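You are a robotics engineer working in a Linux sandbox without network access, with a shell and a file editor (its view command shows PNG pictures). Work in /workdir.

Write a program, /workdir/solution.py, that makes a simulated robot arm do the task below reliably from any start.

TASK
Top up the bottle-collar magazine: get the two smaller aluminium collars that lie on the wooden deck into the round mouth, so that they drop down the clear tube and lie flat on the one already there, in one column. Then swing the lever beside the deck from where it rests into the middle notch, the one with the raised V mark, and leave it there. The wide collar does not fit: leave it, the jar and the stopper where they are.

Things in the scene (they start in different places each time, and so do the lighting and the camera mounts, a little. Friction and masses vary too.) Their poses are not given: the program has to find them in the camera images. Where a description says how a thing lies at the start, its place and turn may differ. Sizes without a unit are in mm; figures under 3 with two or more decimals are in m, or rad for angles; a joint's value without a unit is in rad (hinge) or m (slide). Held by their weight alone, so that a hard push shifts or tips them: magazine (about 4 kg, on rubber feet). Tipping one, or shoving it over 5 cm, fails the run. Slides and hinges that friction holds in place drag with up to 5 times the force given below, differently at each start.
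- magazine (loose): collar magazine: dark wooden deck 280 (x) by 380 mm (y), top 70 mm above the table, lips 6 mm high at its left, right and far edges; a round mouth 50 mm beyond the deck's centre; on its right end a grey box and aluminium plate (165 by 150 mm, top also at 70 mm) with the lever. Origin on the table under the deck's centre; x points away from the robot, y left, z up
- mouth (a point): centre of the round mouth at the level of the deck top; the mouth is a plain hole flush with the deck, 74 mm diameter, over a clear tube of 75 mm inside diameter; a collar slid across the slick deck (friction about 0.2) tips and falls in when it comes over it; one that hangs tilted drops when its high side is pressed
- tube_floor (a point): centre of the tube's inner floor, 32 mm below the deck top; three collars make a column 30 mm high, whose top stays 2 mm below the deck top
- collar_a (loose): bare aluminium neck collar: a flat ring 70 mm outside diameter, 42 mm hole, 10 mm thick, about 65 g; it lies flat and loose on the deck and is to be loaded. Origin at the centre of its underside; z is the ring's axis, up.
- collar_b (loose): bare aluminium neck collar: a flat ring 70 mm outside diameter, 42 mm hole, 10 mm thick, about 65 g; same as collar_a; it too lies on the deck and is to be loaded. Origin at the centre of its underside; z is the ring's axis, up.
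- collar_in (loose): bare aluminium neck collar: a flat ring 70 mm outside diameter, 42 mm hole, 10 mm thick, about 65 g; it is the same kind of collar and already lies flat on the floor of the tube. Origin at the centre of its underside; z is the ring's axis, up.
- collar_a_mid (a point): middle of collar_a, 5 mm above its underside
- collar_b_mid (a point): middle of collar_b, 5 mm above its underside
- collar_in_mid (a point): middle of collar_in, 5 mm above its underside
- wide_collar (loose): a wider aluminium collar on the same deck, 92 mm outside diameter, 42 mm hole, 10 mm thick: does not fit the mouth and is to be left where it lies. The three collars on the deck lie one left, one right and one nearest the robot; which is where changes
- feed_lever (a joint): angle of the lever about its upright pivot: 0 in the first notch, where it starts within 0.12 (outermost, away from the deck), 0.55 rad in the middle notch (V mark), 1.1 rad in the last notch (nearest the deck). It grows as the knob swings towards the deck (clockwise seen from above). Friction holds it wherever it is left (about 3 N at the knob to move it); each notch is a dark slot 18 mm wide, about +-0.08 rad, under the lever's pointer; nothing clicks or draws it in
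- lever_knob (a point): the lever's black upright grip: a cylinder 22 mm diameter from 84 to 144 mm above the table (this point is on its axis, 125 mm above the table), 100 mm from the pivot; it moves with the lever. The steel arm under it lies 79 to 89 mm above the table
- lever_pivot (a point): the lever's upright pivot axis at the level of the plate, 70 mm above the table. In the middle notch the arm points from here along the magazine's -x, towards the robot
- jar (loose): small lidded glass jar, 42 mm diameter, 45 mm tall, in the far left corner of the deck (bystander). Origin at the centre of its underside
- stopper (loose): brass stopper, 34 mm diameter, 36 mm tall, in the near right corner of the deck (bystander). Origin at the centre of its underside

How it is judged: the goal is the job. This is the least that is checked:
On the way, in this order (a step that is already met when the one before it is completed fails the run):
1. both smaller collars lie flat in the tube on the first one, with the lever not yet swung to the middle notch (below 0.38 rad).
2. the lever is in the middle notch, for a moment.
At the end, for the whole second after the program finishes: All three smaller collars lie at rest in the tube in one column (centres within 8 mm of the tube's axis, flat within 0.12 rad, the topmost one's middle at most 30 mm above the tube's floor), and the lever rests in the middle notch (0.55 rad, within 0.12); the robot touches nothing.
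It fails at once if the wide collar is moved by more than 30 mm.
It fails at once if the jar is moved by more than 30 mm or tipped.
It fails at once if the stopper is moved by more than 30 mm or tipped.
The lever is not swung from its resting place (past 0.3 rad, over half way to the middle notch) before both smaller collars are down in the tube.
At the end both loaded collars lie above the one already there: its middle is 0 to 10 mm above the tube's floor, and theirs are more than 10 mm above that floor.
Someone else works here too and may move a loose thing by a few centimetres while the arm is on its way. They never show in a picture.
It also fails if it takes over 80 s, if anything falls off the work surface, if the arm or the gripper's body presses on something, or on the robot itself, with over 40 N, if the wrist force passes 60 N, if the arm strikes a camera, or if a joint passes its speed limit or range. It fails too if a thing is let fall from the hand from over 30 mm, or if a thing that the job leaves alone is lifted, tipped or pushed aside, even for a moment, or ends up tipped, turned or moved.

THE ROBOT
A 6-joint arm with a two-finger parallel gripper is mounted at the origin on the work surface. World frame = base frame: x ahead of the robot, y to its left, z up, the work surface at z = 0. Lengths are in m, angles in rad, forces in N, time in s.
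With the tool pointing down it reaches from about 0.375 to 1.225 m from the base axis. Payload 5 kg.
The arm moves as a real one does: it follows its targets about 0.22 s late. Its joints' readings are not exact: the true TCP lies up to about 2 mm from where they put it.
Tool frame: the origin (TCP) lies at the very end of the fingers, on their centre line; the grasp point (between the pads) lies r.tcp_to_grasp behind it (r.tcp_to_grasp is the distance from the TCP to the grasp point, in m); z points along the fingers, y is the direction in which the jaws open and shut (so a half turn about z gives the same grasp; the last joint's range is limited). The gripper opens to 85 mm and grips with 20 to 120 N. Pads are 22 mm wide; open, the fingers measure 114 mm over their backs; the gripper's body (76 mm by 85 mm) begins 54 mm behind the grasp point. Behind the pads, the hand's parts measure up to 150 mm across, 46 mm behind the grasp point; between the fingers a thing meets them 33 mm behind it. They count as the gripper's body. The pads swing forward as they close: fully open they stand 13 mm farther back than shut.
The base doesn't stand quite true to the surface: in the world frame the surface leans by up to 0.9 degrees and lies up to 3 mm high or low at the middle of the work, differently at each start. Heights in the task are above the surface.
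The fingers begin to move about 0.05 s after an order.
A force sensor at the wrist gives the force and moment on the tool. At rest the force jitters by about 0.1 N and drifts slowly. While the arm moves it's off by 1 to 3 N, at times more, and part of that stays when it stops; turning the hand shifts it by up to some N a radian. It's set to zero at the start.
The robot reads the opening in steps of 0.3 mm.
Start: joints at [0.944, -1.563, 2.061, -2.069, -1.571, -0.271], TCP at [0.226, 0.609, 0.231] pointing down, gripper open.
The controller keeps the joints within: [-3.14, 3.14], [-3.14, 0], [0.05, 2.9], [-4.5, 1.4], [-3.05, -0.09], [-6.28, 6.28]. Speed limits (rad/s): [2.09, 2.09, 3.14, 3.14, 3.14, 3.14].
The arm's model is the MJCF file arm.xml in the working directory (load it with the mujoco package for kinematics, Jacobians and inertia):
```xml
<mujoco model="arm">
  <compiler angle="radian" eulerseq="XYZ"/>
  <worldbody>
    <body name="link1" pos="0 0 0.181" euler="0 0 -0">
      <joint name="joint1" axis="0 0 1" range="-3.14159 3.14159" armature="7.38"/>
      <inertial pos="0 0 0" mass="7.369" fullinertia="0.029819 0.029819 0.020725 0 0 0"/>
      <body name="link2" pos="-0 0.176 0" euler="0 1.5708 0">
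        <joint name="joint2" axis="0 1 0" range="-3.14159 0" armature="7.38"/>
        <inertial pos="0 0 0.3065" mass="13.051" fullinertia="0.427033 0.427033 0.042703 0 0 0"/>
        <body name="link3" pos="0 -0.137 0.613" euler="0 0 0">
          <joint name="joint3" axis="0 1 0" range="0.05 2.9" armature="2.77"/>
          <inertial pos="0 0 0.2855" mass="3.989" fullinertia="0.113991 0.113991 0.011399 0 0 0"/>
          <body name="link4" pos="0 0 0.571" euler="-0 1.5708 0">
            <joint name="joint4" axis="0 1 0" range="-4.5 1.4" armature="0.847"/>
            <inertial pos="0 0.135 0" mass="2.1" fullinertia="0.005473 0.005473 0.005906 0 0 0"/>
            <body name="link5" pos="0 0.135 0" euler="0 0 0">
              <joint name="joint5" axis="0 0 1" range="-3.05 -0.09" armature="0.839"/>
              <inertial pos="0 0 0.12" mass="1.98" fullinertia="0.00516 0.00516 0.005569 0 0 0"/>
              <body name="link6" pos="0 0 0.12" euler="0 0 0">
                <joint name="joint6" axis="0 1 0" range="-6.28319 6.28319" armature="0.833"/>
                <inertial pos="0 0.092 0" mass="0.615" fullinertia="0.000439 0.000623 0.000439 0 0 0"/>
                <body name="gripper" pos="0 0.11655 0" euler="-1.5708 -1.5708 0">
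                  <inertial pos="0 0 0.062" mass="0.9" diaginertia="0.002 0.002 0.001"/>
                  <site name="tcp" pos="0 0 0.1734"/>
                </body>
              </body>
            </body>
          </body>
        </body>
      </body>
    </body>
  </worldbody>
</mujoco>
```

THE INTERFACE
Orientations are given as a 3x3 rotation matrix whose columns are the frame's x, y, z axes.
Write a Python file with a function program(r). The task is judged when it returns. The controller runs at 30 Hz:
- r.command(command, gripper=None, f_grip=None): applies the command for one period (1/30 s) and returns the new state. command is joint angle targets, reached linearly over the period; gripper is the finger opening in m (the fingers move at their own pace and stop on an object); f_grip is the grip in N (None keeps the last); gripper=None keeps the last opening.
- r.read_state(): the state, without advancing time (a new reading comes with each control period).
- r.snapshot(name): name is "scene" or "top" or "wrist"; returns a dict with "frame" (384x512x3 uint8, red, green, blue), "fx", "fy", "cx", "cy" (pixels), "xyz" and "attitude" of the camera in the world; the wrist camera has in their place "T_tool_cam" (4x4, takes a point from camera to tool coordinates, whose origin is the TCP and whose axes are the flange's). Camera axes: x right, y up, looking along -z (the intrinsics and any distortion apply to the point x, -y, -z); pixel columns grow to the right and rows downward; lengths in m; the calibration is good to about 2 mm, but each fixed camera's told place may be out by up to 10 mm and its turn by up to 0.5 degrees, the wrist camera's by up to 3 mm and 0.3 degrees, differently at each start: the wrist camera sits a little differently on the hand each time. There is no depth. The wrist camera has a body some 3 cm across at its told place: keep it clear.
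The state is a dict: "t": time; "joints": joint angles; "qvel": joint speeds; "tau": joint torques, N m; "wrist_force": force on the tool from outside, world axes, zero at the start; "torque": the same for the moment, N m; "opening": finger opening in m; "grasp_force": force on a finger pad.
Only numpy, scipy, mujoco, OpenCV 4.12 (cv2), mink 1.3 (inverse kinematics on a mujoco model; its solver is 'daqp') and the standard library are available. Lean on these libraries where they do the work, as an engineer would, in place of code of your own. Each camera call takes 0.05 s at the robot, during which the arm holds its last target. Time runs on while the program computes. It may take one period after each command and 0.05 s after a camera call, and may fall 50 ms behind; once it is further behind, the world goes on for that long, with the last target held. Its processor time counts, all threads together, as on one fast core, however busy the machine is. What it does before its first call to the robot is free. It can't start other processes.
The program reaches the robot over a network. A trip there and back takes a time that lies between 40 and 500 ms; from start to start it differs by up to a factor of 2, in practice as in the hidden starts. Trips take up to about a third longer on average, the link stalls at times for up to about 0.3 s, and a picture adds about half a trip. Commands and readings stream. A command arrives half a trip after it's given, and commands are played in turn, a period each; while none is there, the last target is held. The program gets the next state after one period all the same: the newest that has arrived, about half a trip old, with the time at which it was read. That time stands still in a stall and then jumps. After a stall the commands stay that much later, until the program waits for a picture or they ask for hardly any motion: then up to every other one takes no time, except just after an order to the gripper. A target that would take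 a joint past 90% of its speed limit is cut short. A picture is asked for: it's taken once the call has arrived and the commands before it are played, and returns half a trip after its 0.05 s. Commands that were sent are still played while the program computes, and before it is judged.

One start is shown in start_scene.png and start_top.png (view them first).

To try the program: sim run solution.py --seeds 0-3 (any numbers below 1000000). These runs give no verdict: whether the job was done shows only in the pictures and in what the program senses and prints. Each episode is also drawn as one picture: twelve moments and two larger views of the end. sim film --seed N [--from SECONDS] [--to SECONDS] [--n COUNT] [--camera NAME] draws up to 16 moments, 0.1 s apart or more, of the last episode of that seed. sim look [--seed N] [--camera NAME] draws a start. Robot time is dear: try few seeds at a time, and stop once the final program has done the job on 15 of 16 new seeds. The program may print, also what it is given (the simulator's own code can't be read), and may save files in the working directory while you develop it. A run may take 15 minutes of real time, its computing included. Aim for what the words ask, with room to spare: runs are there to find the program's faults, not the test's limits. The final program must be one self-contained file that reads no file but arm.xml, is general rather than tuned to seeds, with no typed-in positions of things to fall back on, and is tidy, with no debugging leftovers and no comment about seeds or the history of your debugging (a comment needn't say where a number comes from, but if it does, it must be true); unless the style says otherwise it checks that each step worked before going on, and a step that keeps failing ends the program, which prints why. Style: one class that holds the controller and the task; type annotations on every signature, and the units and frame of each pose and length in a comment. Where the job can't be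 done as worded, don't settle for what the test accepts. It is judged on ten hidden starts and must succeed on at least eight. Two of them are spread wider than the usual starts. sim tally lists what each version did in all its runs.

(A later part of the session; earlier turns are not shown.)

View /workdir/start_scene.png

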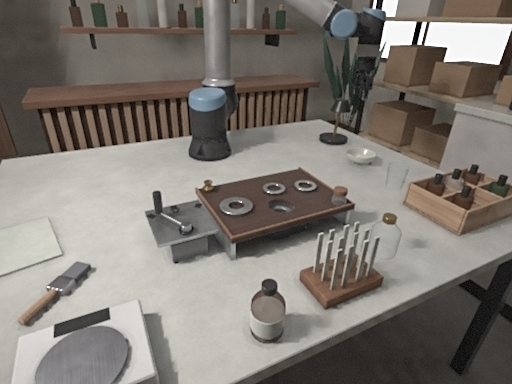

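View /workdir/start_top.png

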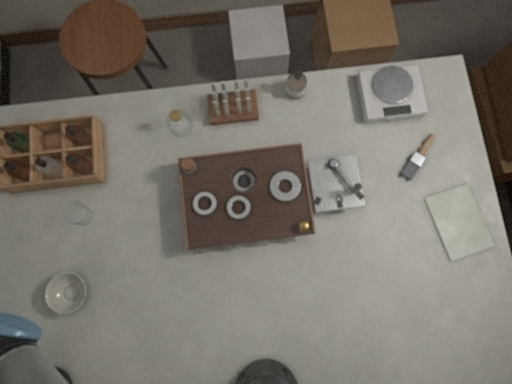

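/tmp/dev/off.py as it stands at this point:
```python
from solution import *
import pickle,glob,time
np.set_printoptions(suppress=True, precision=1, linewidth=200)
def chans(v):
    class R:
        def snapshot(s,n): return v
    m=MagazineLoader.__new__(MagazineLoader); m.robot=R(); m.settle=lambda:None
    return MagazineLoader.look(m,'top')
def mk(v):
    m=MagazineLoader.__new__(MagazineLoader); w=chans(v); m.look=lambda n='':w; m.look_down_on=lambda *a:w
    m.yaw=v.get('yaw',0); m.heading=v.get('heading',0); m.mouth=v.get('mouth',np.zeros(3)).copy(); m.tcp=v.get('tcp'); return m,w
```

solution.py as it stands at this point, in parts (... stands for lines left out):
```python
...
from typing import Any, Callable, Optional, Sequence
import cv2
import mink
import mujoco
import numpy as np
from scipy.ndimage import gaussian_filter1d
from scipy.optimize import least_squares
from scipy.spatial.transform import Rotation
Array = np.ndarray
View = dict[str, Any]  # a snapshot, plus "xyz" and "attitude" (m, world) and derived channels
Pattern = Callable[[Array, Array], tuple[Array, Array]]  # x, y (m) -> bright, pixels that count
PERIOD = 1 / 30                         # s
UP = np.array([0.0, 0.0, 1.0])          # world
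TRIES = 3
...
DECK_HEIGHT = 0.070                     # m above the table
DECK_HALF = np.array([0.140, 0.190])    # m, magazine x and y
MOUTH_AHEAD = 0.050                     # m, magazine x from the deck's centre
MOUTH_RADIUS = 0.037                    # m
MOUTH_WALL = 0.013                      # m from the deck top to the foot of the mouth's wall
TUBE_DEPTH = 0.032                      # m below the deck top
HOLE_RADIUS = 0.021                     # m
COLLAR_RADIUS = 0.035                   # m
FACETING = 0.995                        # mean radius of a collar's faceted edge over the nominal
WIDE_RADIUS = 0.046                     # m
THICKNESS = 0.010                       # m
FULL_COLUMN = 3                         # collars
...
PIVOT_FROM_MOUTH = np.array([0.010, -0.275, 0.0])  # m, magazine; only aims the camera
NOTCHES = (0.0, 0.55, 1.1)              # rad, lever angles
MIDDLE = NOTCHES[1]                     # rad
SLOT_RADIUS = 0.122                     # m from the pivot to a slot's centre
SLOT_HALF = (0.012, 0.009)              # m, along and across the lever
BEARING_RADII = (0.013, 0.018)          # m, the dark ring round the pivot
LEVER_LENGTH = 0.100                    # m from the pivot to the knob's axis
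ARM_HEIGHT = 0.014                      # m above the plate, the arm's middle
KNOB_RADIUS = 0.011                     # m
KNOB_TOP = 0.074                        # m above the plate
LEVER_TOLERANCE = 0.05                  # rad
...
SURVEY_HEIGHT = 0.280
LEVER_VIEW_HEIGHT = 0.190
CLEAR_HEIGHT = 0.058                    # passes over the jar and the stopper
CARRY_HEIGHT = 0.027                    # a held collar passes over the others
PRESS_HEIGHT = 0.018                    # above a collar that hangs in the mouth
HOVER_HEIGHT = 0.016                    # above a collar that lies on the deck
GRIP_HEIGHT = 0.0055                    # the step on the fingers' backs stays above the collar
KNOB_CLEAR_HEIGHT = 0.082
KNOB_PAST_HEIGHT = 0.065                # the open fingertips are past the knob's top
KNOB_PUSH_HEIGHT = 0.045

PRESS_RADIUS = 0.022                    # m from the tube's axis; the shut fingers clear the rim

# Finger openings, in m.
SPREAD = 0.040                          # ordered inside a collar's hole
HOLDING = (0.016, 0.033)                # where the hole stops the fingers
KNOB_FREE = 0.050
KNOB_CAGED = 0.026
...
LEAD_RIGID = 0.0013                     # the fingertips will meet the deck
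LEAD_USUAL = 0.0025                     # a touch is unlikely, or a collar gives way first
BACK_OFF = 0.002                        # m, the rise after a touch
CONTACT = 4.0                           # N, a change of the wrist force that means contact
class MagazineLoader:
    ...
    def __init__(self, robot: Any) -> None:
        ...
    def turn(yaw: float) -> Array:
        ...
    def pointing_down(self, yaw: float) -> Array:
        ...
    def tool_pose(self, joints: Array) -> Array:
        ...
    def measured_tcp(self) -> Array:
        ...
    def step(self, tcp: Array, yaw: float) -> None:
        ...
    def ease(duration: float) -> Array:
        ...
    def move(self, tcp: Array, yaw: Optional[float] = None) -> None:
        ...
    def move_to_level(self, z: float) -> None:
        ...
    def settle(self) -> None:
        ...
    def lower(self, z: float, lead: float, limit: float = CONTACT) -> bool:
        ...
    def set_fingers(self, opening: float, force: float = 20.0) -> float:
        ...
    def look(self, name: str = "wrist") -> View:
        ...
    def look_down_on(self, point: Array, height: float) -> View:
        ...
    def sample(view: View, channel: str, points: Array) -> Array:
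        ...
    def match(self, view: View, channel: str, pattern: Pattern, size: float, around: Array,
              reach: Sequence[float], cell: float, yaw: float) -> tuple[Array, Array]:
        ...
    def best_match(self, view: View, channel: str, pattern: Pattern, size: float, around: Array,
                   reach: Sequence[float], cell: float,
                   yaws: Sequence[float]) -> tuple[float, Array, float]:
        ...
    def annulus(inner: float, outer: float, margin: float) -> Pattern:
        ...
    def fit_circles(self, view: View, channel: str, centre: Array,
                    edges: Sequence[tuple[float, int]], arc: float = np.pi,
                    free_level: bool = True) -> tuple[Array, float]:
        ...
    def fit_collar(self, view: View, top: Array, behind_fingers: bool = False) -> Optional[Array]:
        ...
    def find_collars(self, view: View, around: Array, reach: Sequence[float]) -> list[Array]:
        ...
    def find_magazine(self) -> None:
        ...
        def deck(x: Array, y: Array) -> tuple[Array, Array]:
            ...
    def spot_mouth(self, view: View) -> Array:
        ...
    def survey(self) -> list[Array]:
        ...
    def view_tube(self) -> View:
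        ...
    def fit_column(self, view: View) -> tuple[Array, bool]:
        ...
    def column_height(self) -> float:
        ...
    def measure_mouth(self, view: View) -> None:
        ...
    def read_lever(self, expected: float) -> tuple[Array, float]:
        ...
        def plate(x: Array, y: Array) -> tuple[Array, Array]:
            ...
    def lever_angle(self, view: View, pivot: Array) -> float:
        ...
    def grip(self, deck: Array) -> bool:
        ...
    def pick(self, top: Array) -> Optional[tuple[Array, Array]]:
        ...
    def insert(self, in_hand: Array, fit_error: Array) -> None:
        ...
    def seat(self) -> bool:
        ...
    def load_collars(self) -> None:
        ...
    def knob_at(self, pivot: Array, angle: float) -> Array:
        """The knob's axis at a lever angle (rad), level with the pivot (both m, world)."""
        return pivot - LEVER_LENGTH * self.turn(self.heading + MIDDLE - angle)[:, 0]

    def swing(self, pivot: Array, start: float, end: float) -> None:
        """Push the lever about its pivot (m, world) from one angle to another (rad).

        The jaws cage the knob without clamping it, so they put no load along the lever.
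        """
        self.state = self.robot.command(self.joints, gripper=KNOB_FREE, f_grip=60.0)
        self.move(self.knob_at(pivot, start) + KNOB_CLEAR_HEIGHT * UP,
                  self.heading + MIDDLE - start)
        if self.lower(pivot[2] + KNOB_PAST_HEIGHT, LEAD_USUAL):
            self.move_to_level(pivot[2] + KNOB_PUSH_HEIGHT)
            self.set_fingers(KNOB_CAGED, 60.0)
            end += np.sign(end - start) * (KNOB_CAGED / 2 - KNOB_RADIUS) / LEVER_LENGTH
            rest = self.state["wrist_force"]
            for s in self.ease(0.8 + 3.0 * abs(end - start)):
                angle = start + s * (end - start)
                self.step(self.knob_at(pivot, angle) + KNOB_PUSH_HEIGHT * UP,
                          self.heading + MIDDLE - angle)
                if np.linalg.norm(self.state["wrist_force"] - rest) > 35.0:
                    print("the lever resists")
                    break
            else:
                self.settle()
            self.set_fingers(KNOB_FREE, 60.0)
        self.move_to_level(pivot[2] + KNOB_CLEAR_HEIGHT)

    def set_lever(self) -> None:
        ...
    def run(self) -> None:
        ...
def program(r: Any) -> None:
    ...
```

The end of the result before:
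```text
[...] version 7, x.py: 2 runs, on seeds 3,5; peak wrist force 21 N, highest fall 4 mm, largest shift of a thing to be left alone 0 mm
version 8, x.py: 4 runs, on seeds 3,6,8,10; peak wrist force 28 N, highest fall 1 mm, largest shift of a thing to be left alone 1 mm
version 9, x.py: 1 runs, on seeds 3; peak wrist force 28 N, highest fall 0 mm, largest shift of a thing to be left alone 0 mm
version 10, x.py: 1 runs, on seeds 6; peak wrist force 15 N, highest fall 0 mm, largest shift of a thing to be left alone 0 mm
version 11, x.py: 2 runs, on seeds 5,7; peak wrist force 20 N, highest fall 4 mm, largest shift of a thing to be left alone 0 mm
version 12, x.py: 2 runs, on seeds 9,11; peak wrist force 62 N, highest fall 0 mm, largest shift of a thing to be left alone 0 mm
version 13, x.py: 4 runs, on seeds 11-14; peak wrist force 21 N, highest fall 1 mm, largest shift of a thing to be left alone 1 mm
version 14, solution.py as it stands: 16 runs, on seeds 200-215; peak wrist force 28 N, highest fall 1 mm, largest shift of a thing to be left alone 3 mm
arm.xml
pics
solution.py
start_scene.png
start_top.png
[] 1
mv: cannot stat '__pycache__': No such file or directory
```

```bash
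cd /workdir; sim tally solution.py; cp /tmp/dev/{dev,off}.py .; mkdir -p data; cat solution.py dev.py > x.py; sim run x.py --seeds 215 | grep -v ' fit '; sim tally | tail -2
```

```text
versions 1-2: 4 runs
version 3, x.py: 1 runs, on seeds 0; peak wrist force 27 N, highest fall 0 mm, largest shift of a thing to be left alone 0 mm
version 4, x.py: 3 runs, on seeds 0-2; peak wrist force 10 N, highest fall 1 mm, largest shift of a thing to be left alone 0 mm
version 5, x.py: 2 runs, on seeds 0,2; peak wrist force 36 N, highest fall 3 mm, largest shift of a thing to be left alone 0 mm
version 6, x.py: 2 runs, on seeds 3-4; peak wrist force 24 N, highest fall 2 mm, largest shift of a thing to be left alone 0 mm
version 7, x.py: 2 runs, on seeds 3,5; peak wrist force 21 N, highest fall 4 mm, largest shift of a thing to be left alone 0 mm
version 8, x.py: 4 runs, on seeds 3,6,8,10; peak wrist force 28 N, highest fall 1 mm, largest shift of a thing to be left alone 1 mm
version 9, x.py: 1 runs, on seeds 3; peak wrist force 28 N, highest fall 0 mm, largest shift of a thing to be left alone 0 mm
version 10, x.py: 1 runs, on seeds 6; peak wrist force 15 N, highest fall 0 mm, largest shift of a thing to be left alone 0 mm
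version 11, x.py: 2 runs, on seeds 5,7; peak wrist force 20 N, highest fall 4 mm, largest shift of a thing to be left alone 0 mm
version 12, x.py: 2 runs, on seeds 9,11; peak wrist force 62 N, highest fall 0 mm, largest shift of a thing to be left alone 0 mm
version 13, x.py: 4 runs, on seeds 11-14; peak wrist force 21 N, highest fall 1 mm, largest shift of a thing to be left alone 1 mm
version 14, solution.py as it stands: 16 runs, on seeds 200-215; peak wrist force 28 N, highest fall 1 mm, largest shift of a thing to be left alone 3 mm
seed 215: ran (56.44 s, 0.85 s of it while the program computed)
  peaks (forces smoothed over 0.04 s; joint_speed as a share of its limit): {'wrist_N': 28.42, 'joint_speed': 0.36}
  printed:
    [12.7] lower False 60.7 72.3 [2.6 0.8 6.8]
    [14.0] grip 27.2
    [15.7] column [ -0.1  -1.9 -24.4] True
    [20.6] lower True 55.4 55.4 [0.6 0.6 0.8]
    [23.0] column [  0.5   0.4 -11.3] True
    2 collars lie flat in the tube
    [31.4] lower False 60.9 71.9 [3.5 0.9 8.3]
    [32.7] grip 26.0
    [34.5] column [  0.7   0.3 -11.2] True
    [38.0] lower True 65.7 65.7 [0.5 0.6 0.4]
    [40.5] column [ 0.6  0.2 -3.9] True
    3 collars lie flat in the tube
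    [43.0] lever [   8.7 -274.1    0. ] 0.15 0.035
    [47.6] lower True 131.2 131.2 [0.6 0.9 0.7]
    [54.6] lever [  11.7 -274.9    0. ] 0.14 0.545
    the lever rests at 0.55 rad
    data/r19549611.pkl
seed 215 drawn, picture: /workdir/pics/film_45_215.png
1 run
version 13, x.py: 5 runs, on seeds 11-14,215; peak wrist force 28 N, highest fall 1 mm, largest shift of a thing to be left alone 1 mm
version 14, solution.py as it stands: 16 runs, on seeds 200-215; peak wrist force 28 N, highest fall 1 mm, largest shift of a thing to be left alone 3 mm
```

```bash
cd /workdir; cat > f.py <<'E'
from off import *
import sys
for f in sys.argv[1:]:
    s,l=pickle.load(open(f,'rb')); h=s[-1]['heading']; k=np.where((l[:,0]>44)&(l[:,3]<.125))[0]; a=l[k]; R=MagazineLoader.turn(h)
    F=(a[:,7:10]-a[0,7:10])@R; print(f); print(np.c_[a[:,0],(a[:,4:7]-a[0,4:7])@R*1e3,F,a[:,13]*1e3][::6])
    for v in s[-2:]:
        m,w=mk(v); p,an=m.read_lever(0. if v is s[-2] else .55); print(p*1e3,round(m.heading,3))
    m,w=mk(s[-2]); m2,w2=mk(s[-1]); x,y=.0005*np.mgrid[-250:150,-200:400]; P=p+np.stack([-x-.03,-y+.1,0*x],-1)@R.T
    cv2.imwrite('/tmp/m.png',cv2.resize(np.dstack([m.sample(w,'frame',P)[...,1],m2.sample(w2,'frame',P)[...,1],m2.sample(w2,'frame',P)[...,1]]),None,fx=2,fy=2))
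E
python f.py /tmp/dev/data/r19066403.pkl data/r19549611.pkl
```

View /tmp/m.png

```text
/tmp/dev/data/r19066403.pkl
[[ 49.2   0.    0.    0.    0.    0.    0.   50. ]
 [ 49.8  -0.    0.  -18.8  -0.4  -0.3  -0.4  26. ]
 [ 50.   -0.   -0.  -19.9  -0.4  -0.3  -0.4  26. ]
 [ 50.2  -0.1   0.2 -20.1  -0.1  -0.   -0.3  26. ]
 [ 50.4  -0.6   1.  -20.1  -0.1  -0.3   0.   26. ]
 [ 50.6  -1.6   3.  -19.9   7.3  -7.4  -7.9  26. ]
 [ 50.8  -3.7   7.1 -19.9   6.1  -8.9  -7.6  26. ]
 [ 51.   -6.4  13.  -20.    5.2  -9.7  -8.5  26. ]
 [ 51.2  -9.1  20.2 -20.    2.4  -9.9  -8.3  26. ]
 [ 51.4 -11.4  28.2 -20.1   1.8  -9.8  -7.9  26. ]
 [ 51.6 -13.   35.7 -20.1  -0.6  -9.9  -8.4  26. ]
 [ 51.8 -13.9  42.8 -20.2  -0.1  -9.7  -8.1  26. ]
 [ 52.  -14.3  47.8 -20.2  -0.8  -9.1  -8.8  26. ]
 [ 52.2 -14.4  51.1 -20.2  -0.5  -9.1  -8.5  26. ]
 [ 54.3 -14.2  53.4 -20.1  -0.5   1.1  -0.7  50. ]]
[ 589.3 -344.2   66.6] -0.19
[ 589.7 -343.4   66.6] -0.18
data/r19549611.pkl
[[ 47.8   0.    0.    0.    0.    0.    0.   50. ]
 [ 48.    0.1  -0.1  -2.7  -0.    0.6   0.8  50. ]
 [ 48.6   0.    0.  -20.   -0.1   0.2   0.3  26. ]
 [ 48.8   0.    0.  -20.1  -0.3   0.1   0.3  26. ]
 [ 49.   -0.2   0.4 -20.1  -0.2   0.1   0.   26. ]
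 [ 49.2  -0.8   1.5 -20.    3.8  -3.5  -3.3  26. ]
 [ 49.4  -2.4   4.7 -20.1   3.3  -3.2  -3.3  26. ]
 [ 49.6  -4.6   9.6 -20.    4.2  -3.8  -3.4  26. ]
 [ 49.8  -7.1  16.2 -20.    4.2  -4.4  -3.2  26. ]
 [ 50.   -9.4  23.8 -20.    5.2  -4.1  -4.6  26. ]
 [ 50.2 -11.   31.7 -20.    5.4  -5.2  -4.   26. ]
 [ 50.4 -12.   38.8 -20.    6.3  -5.7  -4.   26. ]
 [ 50.6 -12.5  44.5 -19.9   5.3  -5.8  -3.3  26. ]
 [ 50.8 -12.6  48.4 -19.9   5.3  -6.2  -2.3  26. ]
 [ 52.9 -12.9  51.2 -20.1   1.7  -1.5   0.3  50. ]]
[ 713.5 -166.7   66.2] 0.15
[ 713.9 -167.5   66.2] 0.14
```

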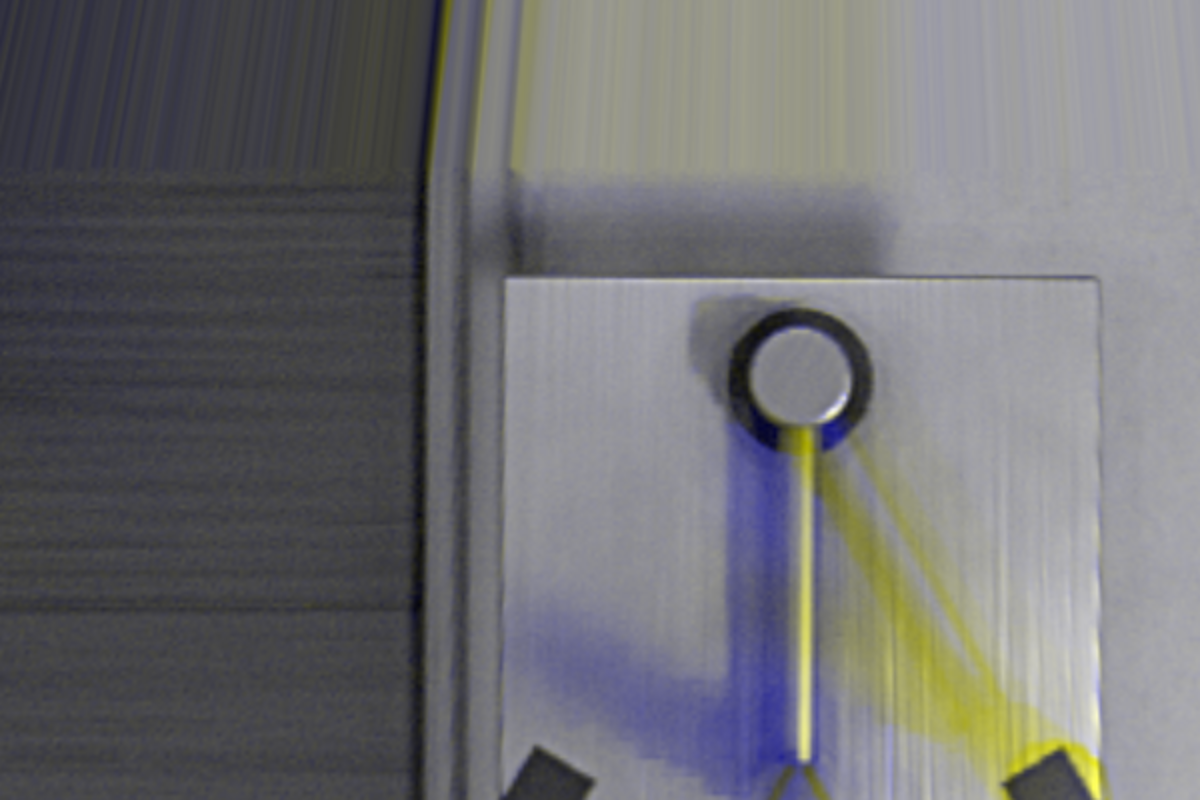

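```bash
cd /workdir; sim film --seed 200 --from 0 --to 55 --n 2 --camera top; python -c "
import cv2,glob,os
f=max(glob.glob('pics/*'),key=os.path.getmtime); print(f,cv2.imread(f).shape)"
```

```text
picture: /workdir/pics/part_0_200.png
pics/part_0_200.png (450, 1200, 3)
```

View /workdir/pics/part_0_200.png

```bash
cd /workdir; for s in $(seq 200 214); do sim film --seed $s --from 0 --to 53 --n 2 --camera scene; sim film --seed $s --from 0 --to 53 --n 2 --camera top; done
```

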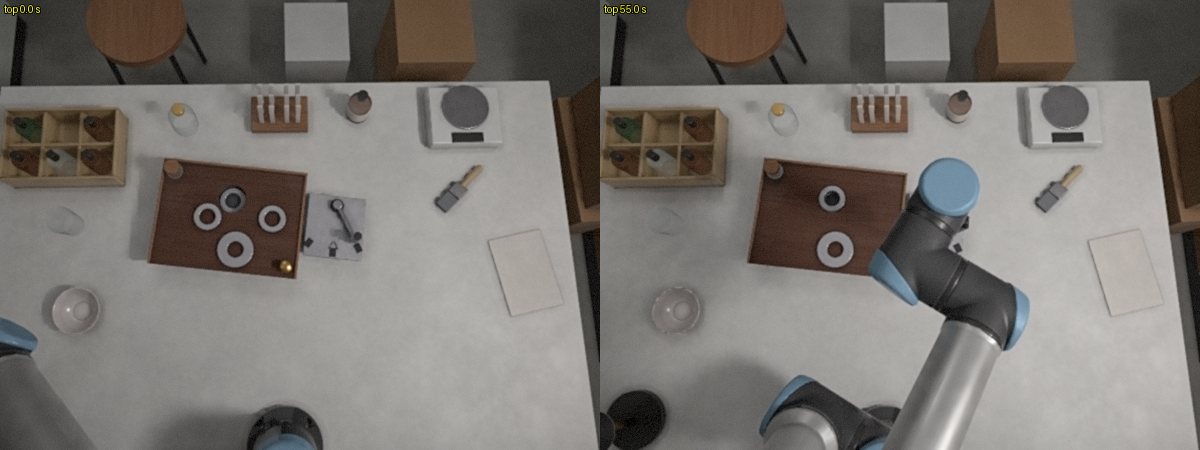

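```text
picture: /workdir/pics/part_1_200.png
picture: /workdir/pics/part_2_200.png
picture: /workdir/pics/part_3_201.png
picture: /workdir/pics/part_4_201.png
picture: /workdir/pics/part_5_202.png
picture: /workdir/pics/part_6_202.png
picture: /workdir/pics/part_7_203.png
picture: /workdir/pics/part_8_203.png
picture: /workdir/pics/part_9_204.png
picture: /workdir/pics/part_10_204.png
picture: /workdir/pics/part_11_205.png
picture: /workdir/pics/part_12_205.png
picture: /workdir/pics/part_13_206.png
picture: /workdir/pics/part_14_206.png
picture: /workdir/pics/part_15_207.png
picture: /workdir/pics/part_16_207.png
picture: /workdir/pics/part_17_208.png
picture: /workdir/pics/part_18_208.png
picture: /workdir/pics/part_19_209.png
picture: /workdir/pics/part_20_209.png
picture: /workdir/pics/part_21_210.png
picture: /workdir/pics/part_22_210.png
picture: /workdir/pics/part_23_211.png
picture: /workdir/pics/part_24_211.png
picture: /workdir/pics/part_25_212.png
picture: /workdir/pics/part_26_212.png
picture: /workdir/pics/part_27_213.png
picture: /workdir/pics/part_28_213.png
picture: /workdir/pics/part_29_214.png
picture: /workdir/pics/part_30_214.png
```

```bash
cd /workdir; cat > ov.py <<'E'
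import cv2,numpy as np
out=[]
for k,s in enumerate(range(200,215)):
    im=cv2.imread(f'pics/part_{2*k+1}_{s}.png').astype('f4'); a,b=im[:,:600],im[:,600:]
    m=((a[...,2]>1.25*a[...,1])&(a[...,1]<100)).astype('u1'); m[:190]=0; m[:,470:]=0; m=cv2.morphologyEx(m,cv2.MORPH_OPEN,np.ones((3,3)))
    n,l,st,c=cv2.connectedComponentsWithStats(m); i=1+st[1:,4].argmax(); x,y=c[i].astype(int); x=max(x,150)
    o=np.dstack([a[...,1],b[...,1],b[...,1]])[y-55:y+45,x-120:x+110]; o=cv2.resize(np.clip(o*1.3,0,255).astype('u1'),None,fx=2.6,fy=2.6,interpolation=cv2.INTER_CUBIC); cv2.putText(o,str(s),(5,20),0,.7,(0,0,255),2); out.append(o)
cv2.imwrite('/tmp/m.png',np.vstack([np.hstack(out[i:i+3]) for i in range(0,15,3)]))
E
python ov.py
```

View /tmp/m.png

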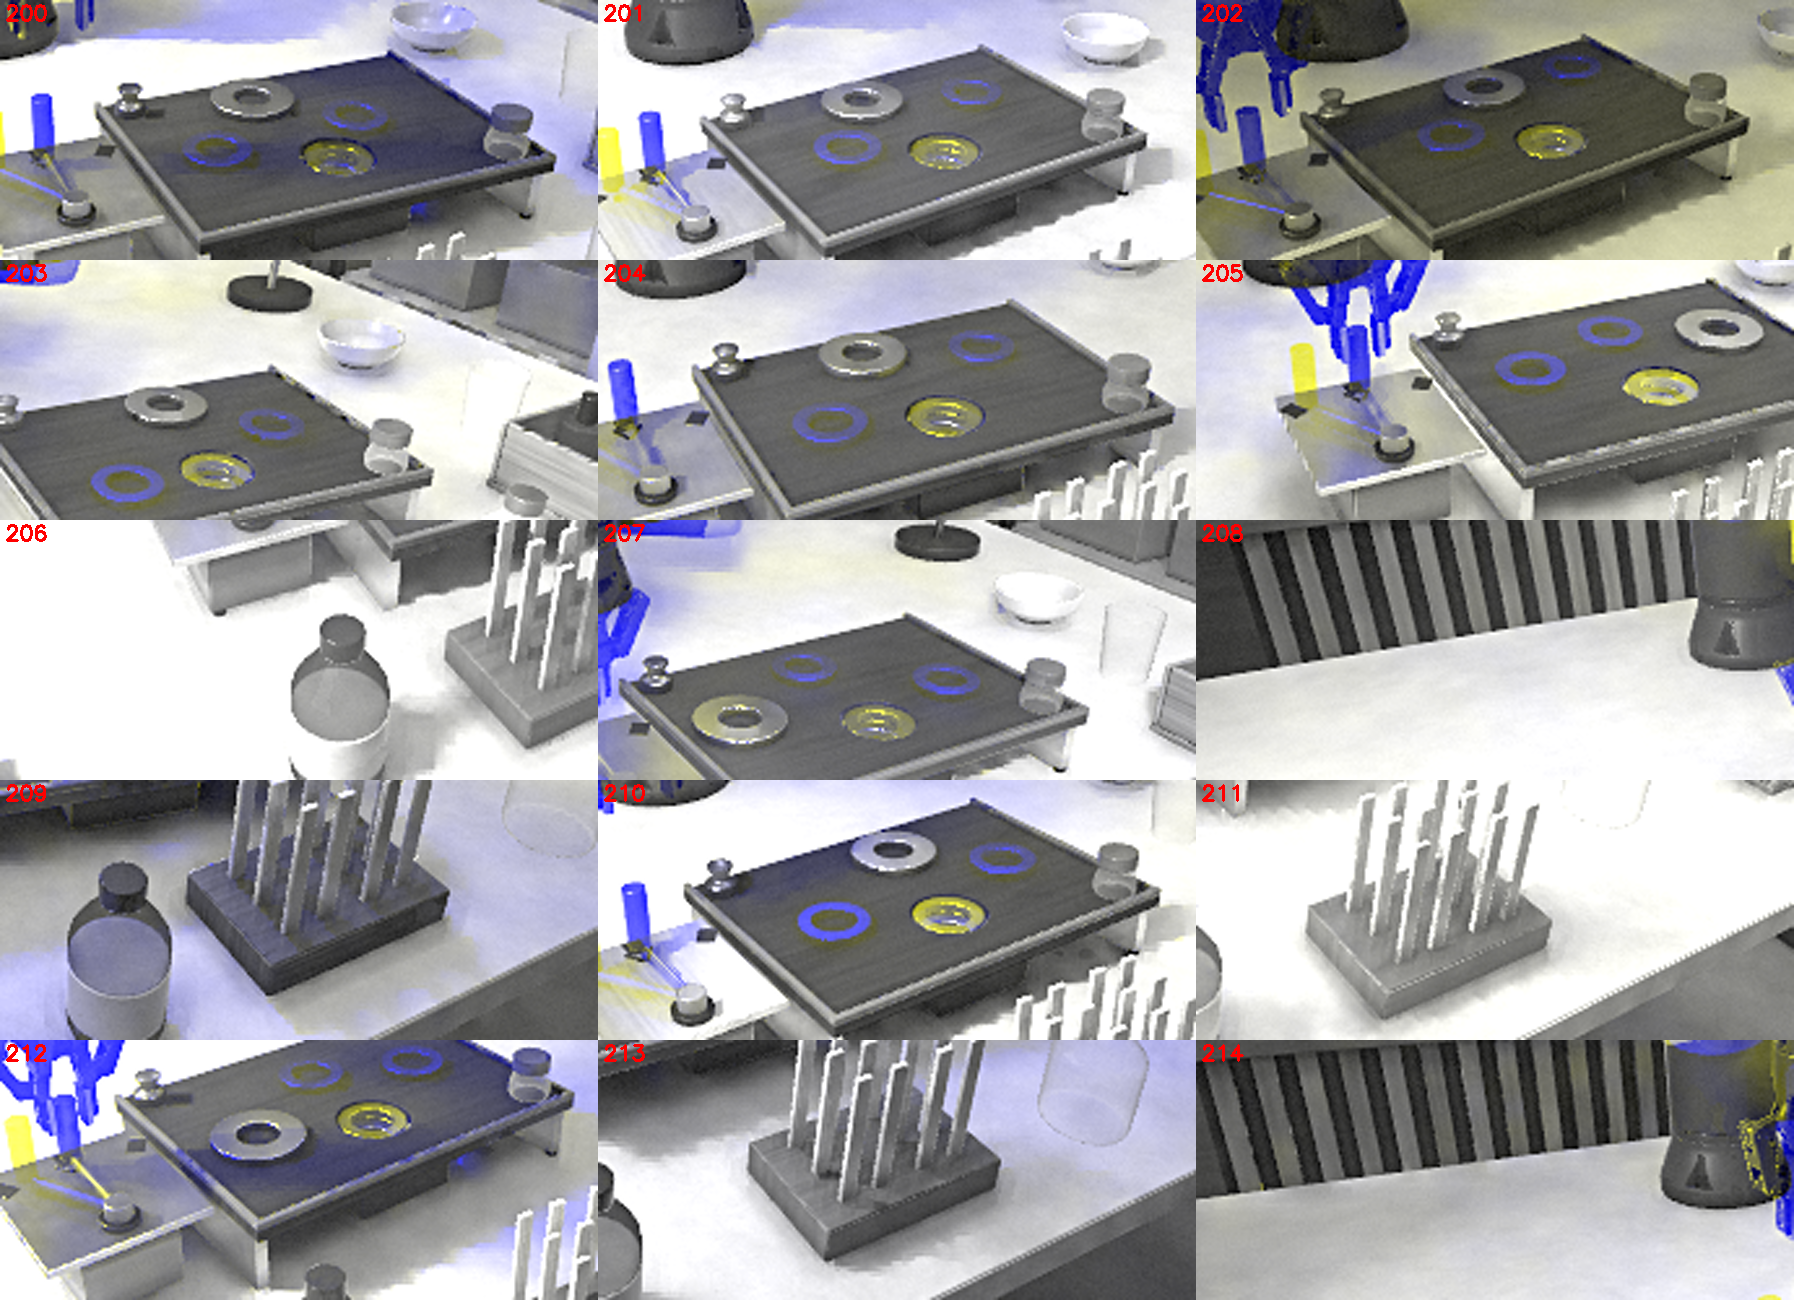

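```bash
cd /workdir; cat > ov.py <<'E'
import cv2,numpy as np
out=[]
for s in (205,206,208,209,211,213,214,203):
    k=s-200; im=cv2.imread(f'pics/part_{2*k+1}_{s}.png').astype('f4'); a,b=im[:,:600],im[:,600:]
    o=np.dstack([a[...,1],b[...,1],b[...,1]])[185:325,170:470]; o=cv2.resize(np.clip(o*1.2,0,255).astype('u1'),None,fx=3,fy=3,interpolation=cv2.INTER_CUBIC); cv2.putText(o,str(s),(5,20),0,.7,(0,0,255),2); out.append(o)
cv2.imwrite('/tmp/m.png',np.vstack([np.hstack(out[i:i+2]) for i in range(0,8,2)]))
E
python ov.py
```

View /tmp/m.png

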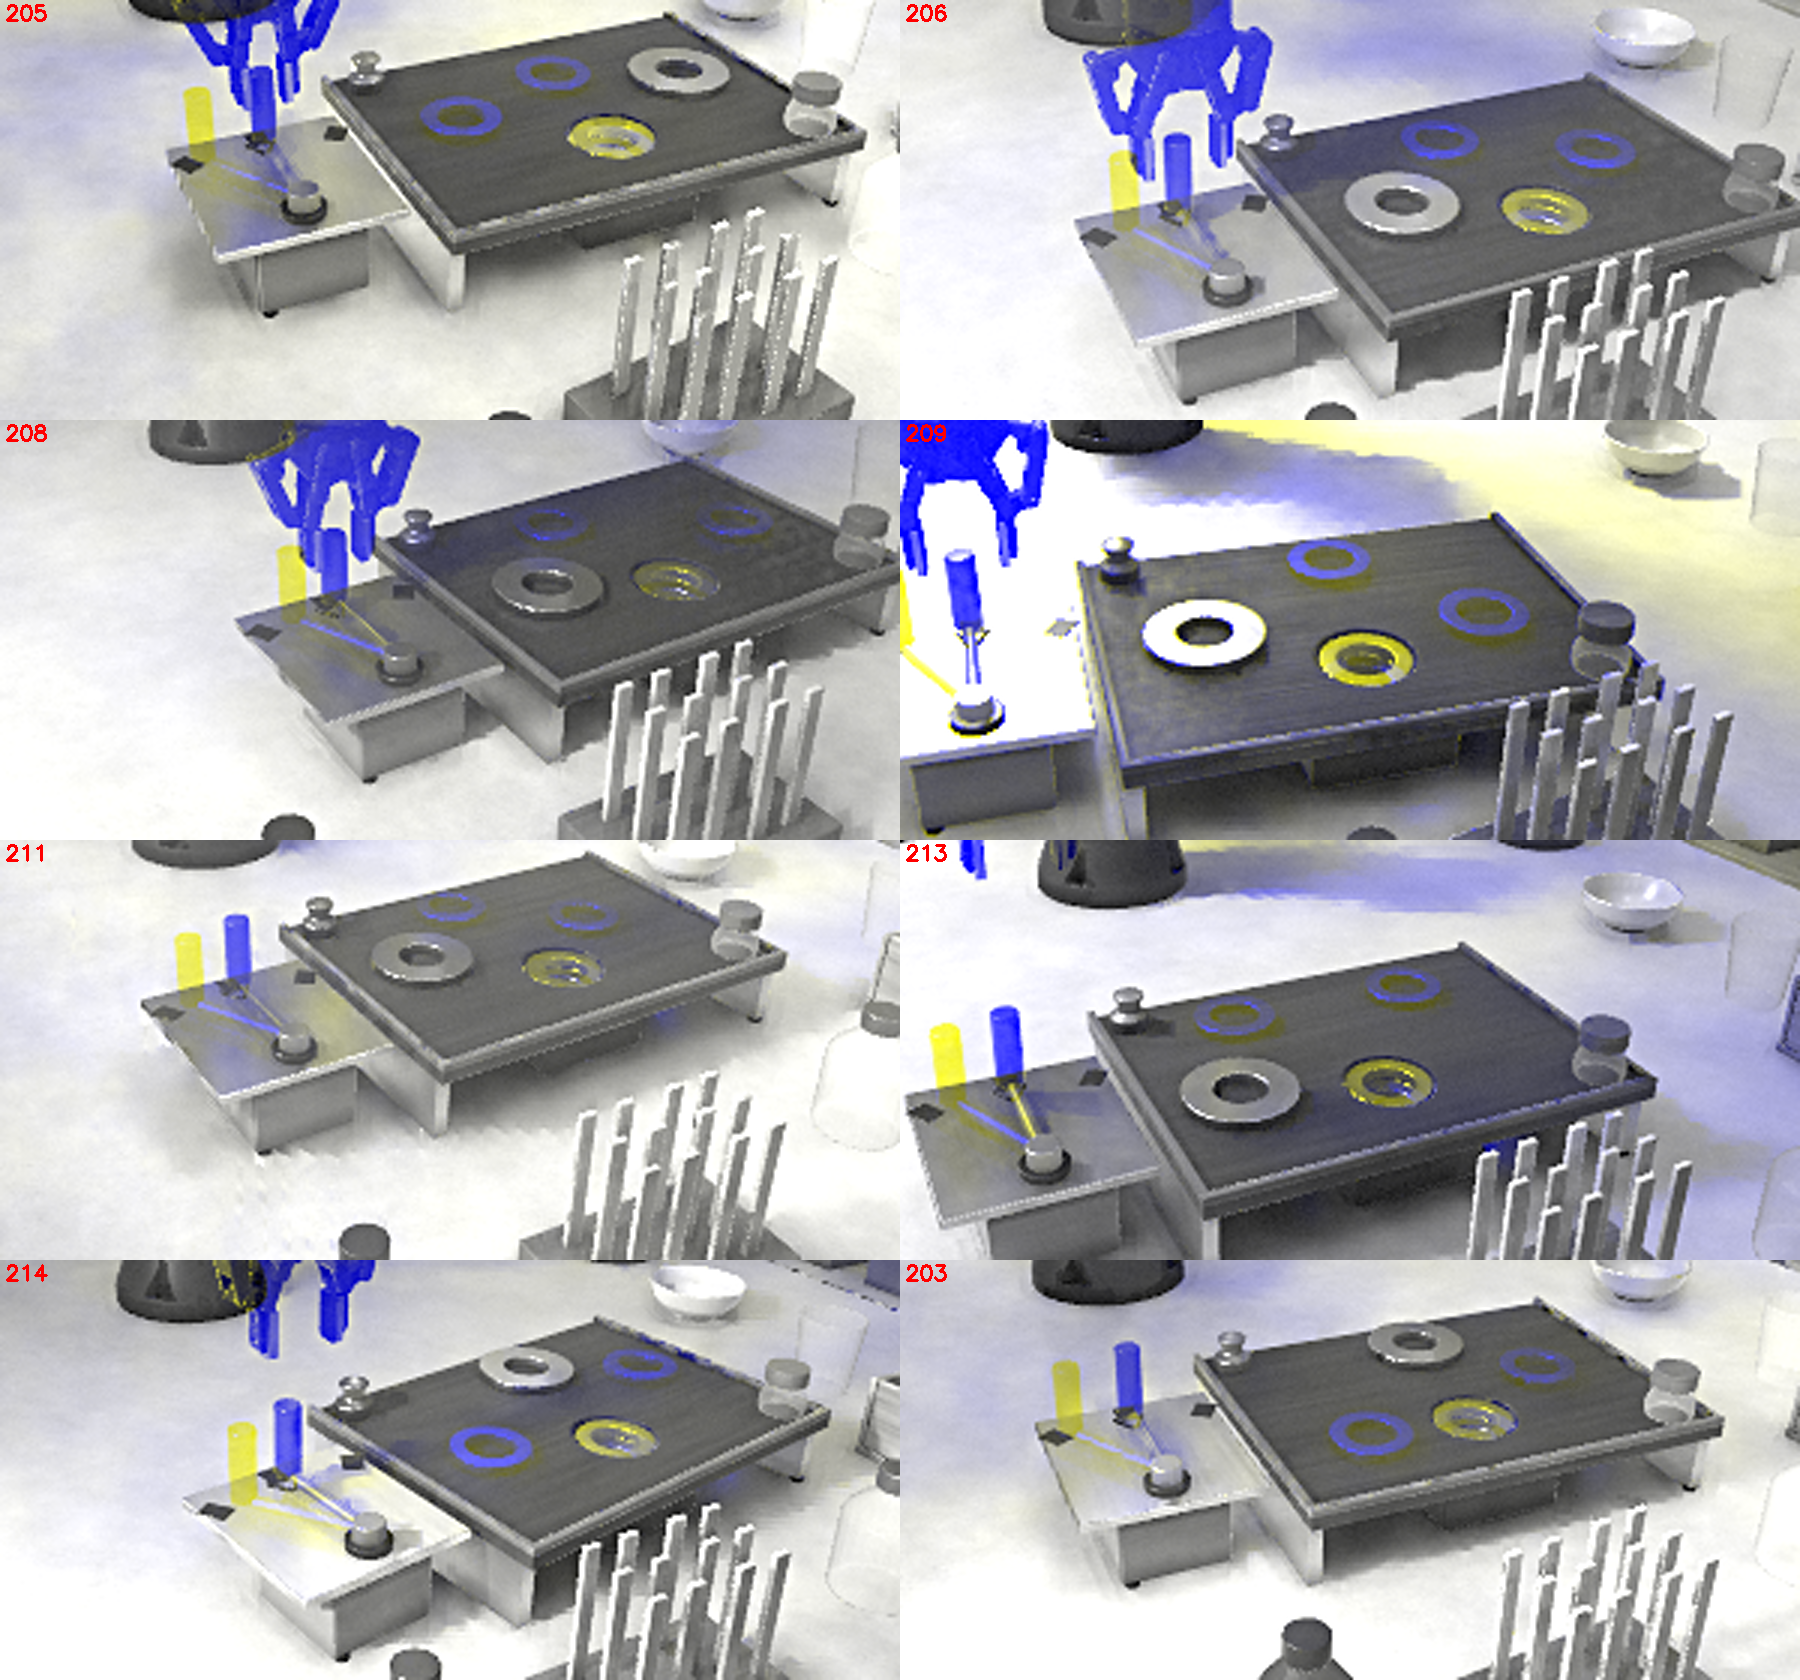

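```bash
cd /workdir; sim run x.py --seeds 209 | grep -v ' fit '; f=$(ls -t data/r*.pkl|head -1); sed -i 's/l\[:,3\]<.125/l[:,3]<.13/; s/\[::6\]/[::4]/' f.py; python f.py $f; python -c "
from off import *
s,l=pickle.load(open('$f','rb')); cv2.imwrite('/tmp/n.png',np.hstack([v['frame'][...,::-1] for v in s[-2:]]))"
```

View /tmp/n.png

```text
seed 209: ran (55.58 s, 0.87 s of it while the program computed)
  peaks (forces smoothed over 0.04 s; joint_speed as a share of its limit): {'wrist_N': 15.05, 'joint_speed': 0.38}
  printed:
    [13.2] lower False 64.8 73.5 [2.9 1.  8.7]
    [14.5] grip 26.9
    [16.2] column [ -0.7   0.2 -22.4] True
    [20.7] lower True 58.6 58.6 [1.  0.7 1. ]
    [23.1] column [  0.6  -0.1 -11.7] True
    2 collars lie flat in the tube
    [32.0] lower False 66.6 74.7 [2.5 0.6 8. ]
    [33.1] grip 26.0
    [34.8] column [  0.8  -0.3 -11.7] True
    [38.1] lower True 68.4 68.4 [0.6 0.5 0.4]
    [40.4] column [ 0.2 -0.1 -3.6] True
    3 collars lie flat in the tube
    [42.8] lever [  10.2 -275.1    0. ] -0.19 0.04
    [47.1] lower True 136.8 136.8 [0.6 0.5 0.9]
    [53.8] lever [   9. -273.    0.] -0.19 0.535
    the lever rests at 0.54 rad
    data/r19746786.pkl
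seed 209 drawn, picture: /workdir/pics/film_46_209.png
1 run
data/r19746786.pkl
[[ 47.3   0.    0.    0.    0.    0.    0.   50. ]
 [ 47.4   0.1  -0.1  -3.   -0.4  -0.2   0.7  50. ]
 [ 47.9  -0.    0.  -19.3   0.8   0.1   0.   26. ]
 [ 48.   -0.    0.  -19.8   0.5  -0.1   0.1  26. ]
 [ 48.1  -0.1   0.2 -20.    0.8  -0.3   0.1  26. ]
 [ 48.2  -0.3   0.6 -20.    0.8  -0.4   0.3  26. ]
 [ 48.4  -0.9   1.7 -20.    0.6  -0.2  -0.1  26. ]
 [ 48.5  -1.6   3.  -19.9   4.9  -9.7  -6.2  26. ]
 [ 48.6  -3.    5.5 -19.9   3.5  -9.9  -5.5  26. ]
 [ 48.8  -4.6   9.  -19.9   2.8 -10.6  -5.2  26. ]
 [ 48.9  -6.3  13.1 -19.9   0.8 -11.6  -5.8  26. ]
 [ 49.   -8.   17.9 -19.9  -0.4 -12.6  -4.3  26. ]
 [ 49.2  -9.6  23.1 -19.9  -2.9 -13.6  -3.6  26. ]
 [ 49.3 -10.9  28.4 -20.   -4.6 -14.2  -2.8  26. ]
 [ 49.5 -11.8  33.5 -20.   -5.6 -14.5  -1.3  26. ]
 [ 49.6 -12.5  38.2 -20.   -7.1 -14.3  -0.1  26. ]
 [ 49.7 -12.9  42.2 -20.1  -7.5 -13.2  -0.8  26. ]
 [ 49.9 -13.1  45.4 -20.1  -8.1 -13.   -0.4  26. ]
 [ 50.  -13.2  47.7 -20.1  -8.2 -13.1   0.2  26. ]
 [ 50.1 -13.2  49.1 -20.1  -8.2 -12.6   0.3  26. ]
 [ 52.  -12.7  50.8 -20.    1.1  -1.1  -0.3  50. ]]
[ 640.7 -324.3   71.8] -0.19
[ 639.9 -322.    71.8] -0.19
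```

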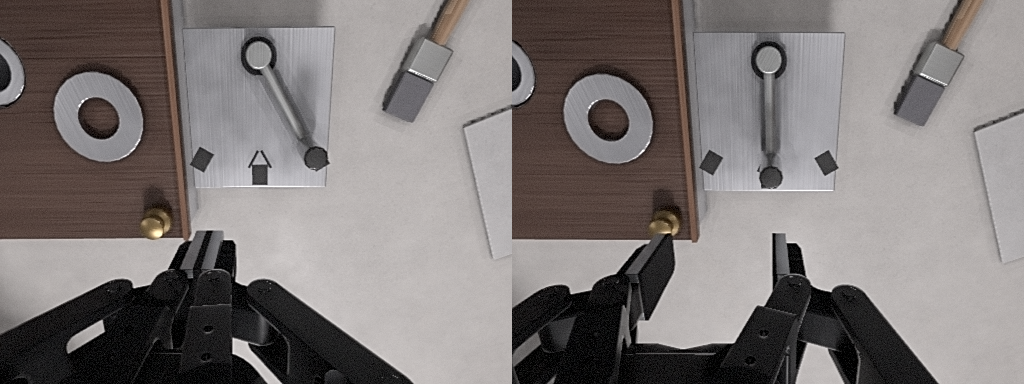

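```bash
cd /workdir; cp solution.py /tmp/dev/solution_v14.py; python - <<'E'
s=open('solution.py').read()
def rep(a,b):
    global s
    assert a in s,a; s=s.replace(a,b,1)
rep("KNOB_PUSH_HEIGHT = 0.045\n","KNOB_PUSH_HEIGHTS = (0.056, 0.038)      # at the start and the end of a swing\n")
rep('''        The jaws cage the knob without clamping it, so they put no load along the lever.
''','''        The jaws cage the knob without clamping it. They sink as they go, so that the pad's
        friction presses the magazine onto its feet instead of dragging it along the lever.
''')
rep("self.move_to_level(pivot[2] + KNOB_PUSH_HEIGHT)","self.move_to_level(pivot[2] + KNOB_PUSH_HEIGHTS[0])")
rep('''                self.step(self.knob_at(pivot, angle) + KNOB_PUSH_HEIGHT * UP,
                          self.heading + MIDDLE - angle)
''','''                height = np.interp(s, (0.0, 1.0), KNOB_PUSH_HEIGHTS)
                self.step(self.knob_at(pivot, angle) + height * UP, self.heading + MIDDLE - angle)
''')
open('solution.py','w').write(s)
E
cat solution.py dev.py > x.py; sim run x.py --seeds 209 | grep -E 'seed|peak|lever'; python f.py $(ls -t data/r*.pkl|head -1); sim tally | tail -1
```

```text
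seed 209: ran (55.61 s, 0.89 s of it while the program computed)
  peaks (forces smoothed over 0.04 s; joint_speed as a share of its limit): {'wrist_N': 14.58, 'joint_speed': 0.38}
    [42.8] lever [  10.2 -275.1    0. ] -0.19 0.04
    [53.8] lever [  10. -275.    0.] -0.19 0.55
    the lever rests at 0.55 rad
seed 209 drawn, picture: /workdir/pics/film_47_209.png
data/r19845354.pkl
[[ 47.3   0.    0.    0.    0.    0.    0.   50. ]
 [ 47.8  -0.    0.   -8.2   0.5   0.4  -0.2  26. ]
 [ 47.9  -0.    0.   -8.7   0.9   0.6   0.2  26. ]
 [ 48.   -0.    0.1  -8.9   0.6   0.4   0.3  26. ]
 [ 48.1  -0.2   0.3  -9.    0.9   0.2   0.4  26. ]
 [ 48.3  -0.6   1.1  -9.3   1.1   0.3   0.3  26. ]
 [ 48.4  -1.3   2.3  -9.8   3.1  -3.4   1.5  26. ]
 [ 48.5  -1.8   3.8 -10.    5.2  -9.6   4.   26. ]
 [ 48.7  -2.8   6.4 -10.5   2.7 -10.3   9.9  26. ]
 [ 48.8  -4.3  10.3 -11.8   4.2  -9.3   9.5  26. ]
 [ 48.9  -5.9  14.5 -13.3   5.2  -9.3   9.8  26. ]
 [ 49.1  -7.6  19.9 -15.3   3.7  -9.9   9.8  26. ]
 [ 49.2  -8.9  25.2 -17.2   3.4 -11.    8.6  26. ]
 [ 49.4 -10.1  30.4 -19.1   3.1 -10.9   8.9  26. ]
 [ 49.5 -10.9  35.4 -20.8   2.6 -11.7   9.   26. ]
 [ 49.6 -11.4  39.8 -22.3   2.4 -10.7   8.4  26. ]
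 [ 49.8 -11.6  43.4 -23.6   2.2 -10.9   8.7  26. ]
 [ 49.9 -11.8  46.1 -24.5   1.6 -11.2   8.7  26. ]
 [ 50.  -11.8  47.9 -25.2   1.4 -11.2   8.6  26. ]
 [ 52.  -12.7  50.8 -26.9   1.1  -0.7  -0.1  50. ]
 [ 52.1 -12.8  50.8 -26.7   1.1  -0.8  -0.6  50. ]]
[ 640.7 -324.3   71.8] -0.19
[ 640.5 -324.2   71.8] -0.19
The program as it stands hasn't run.
```

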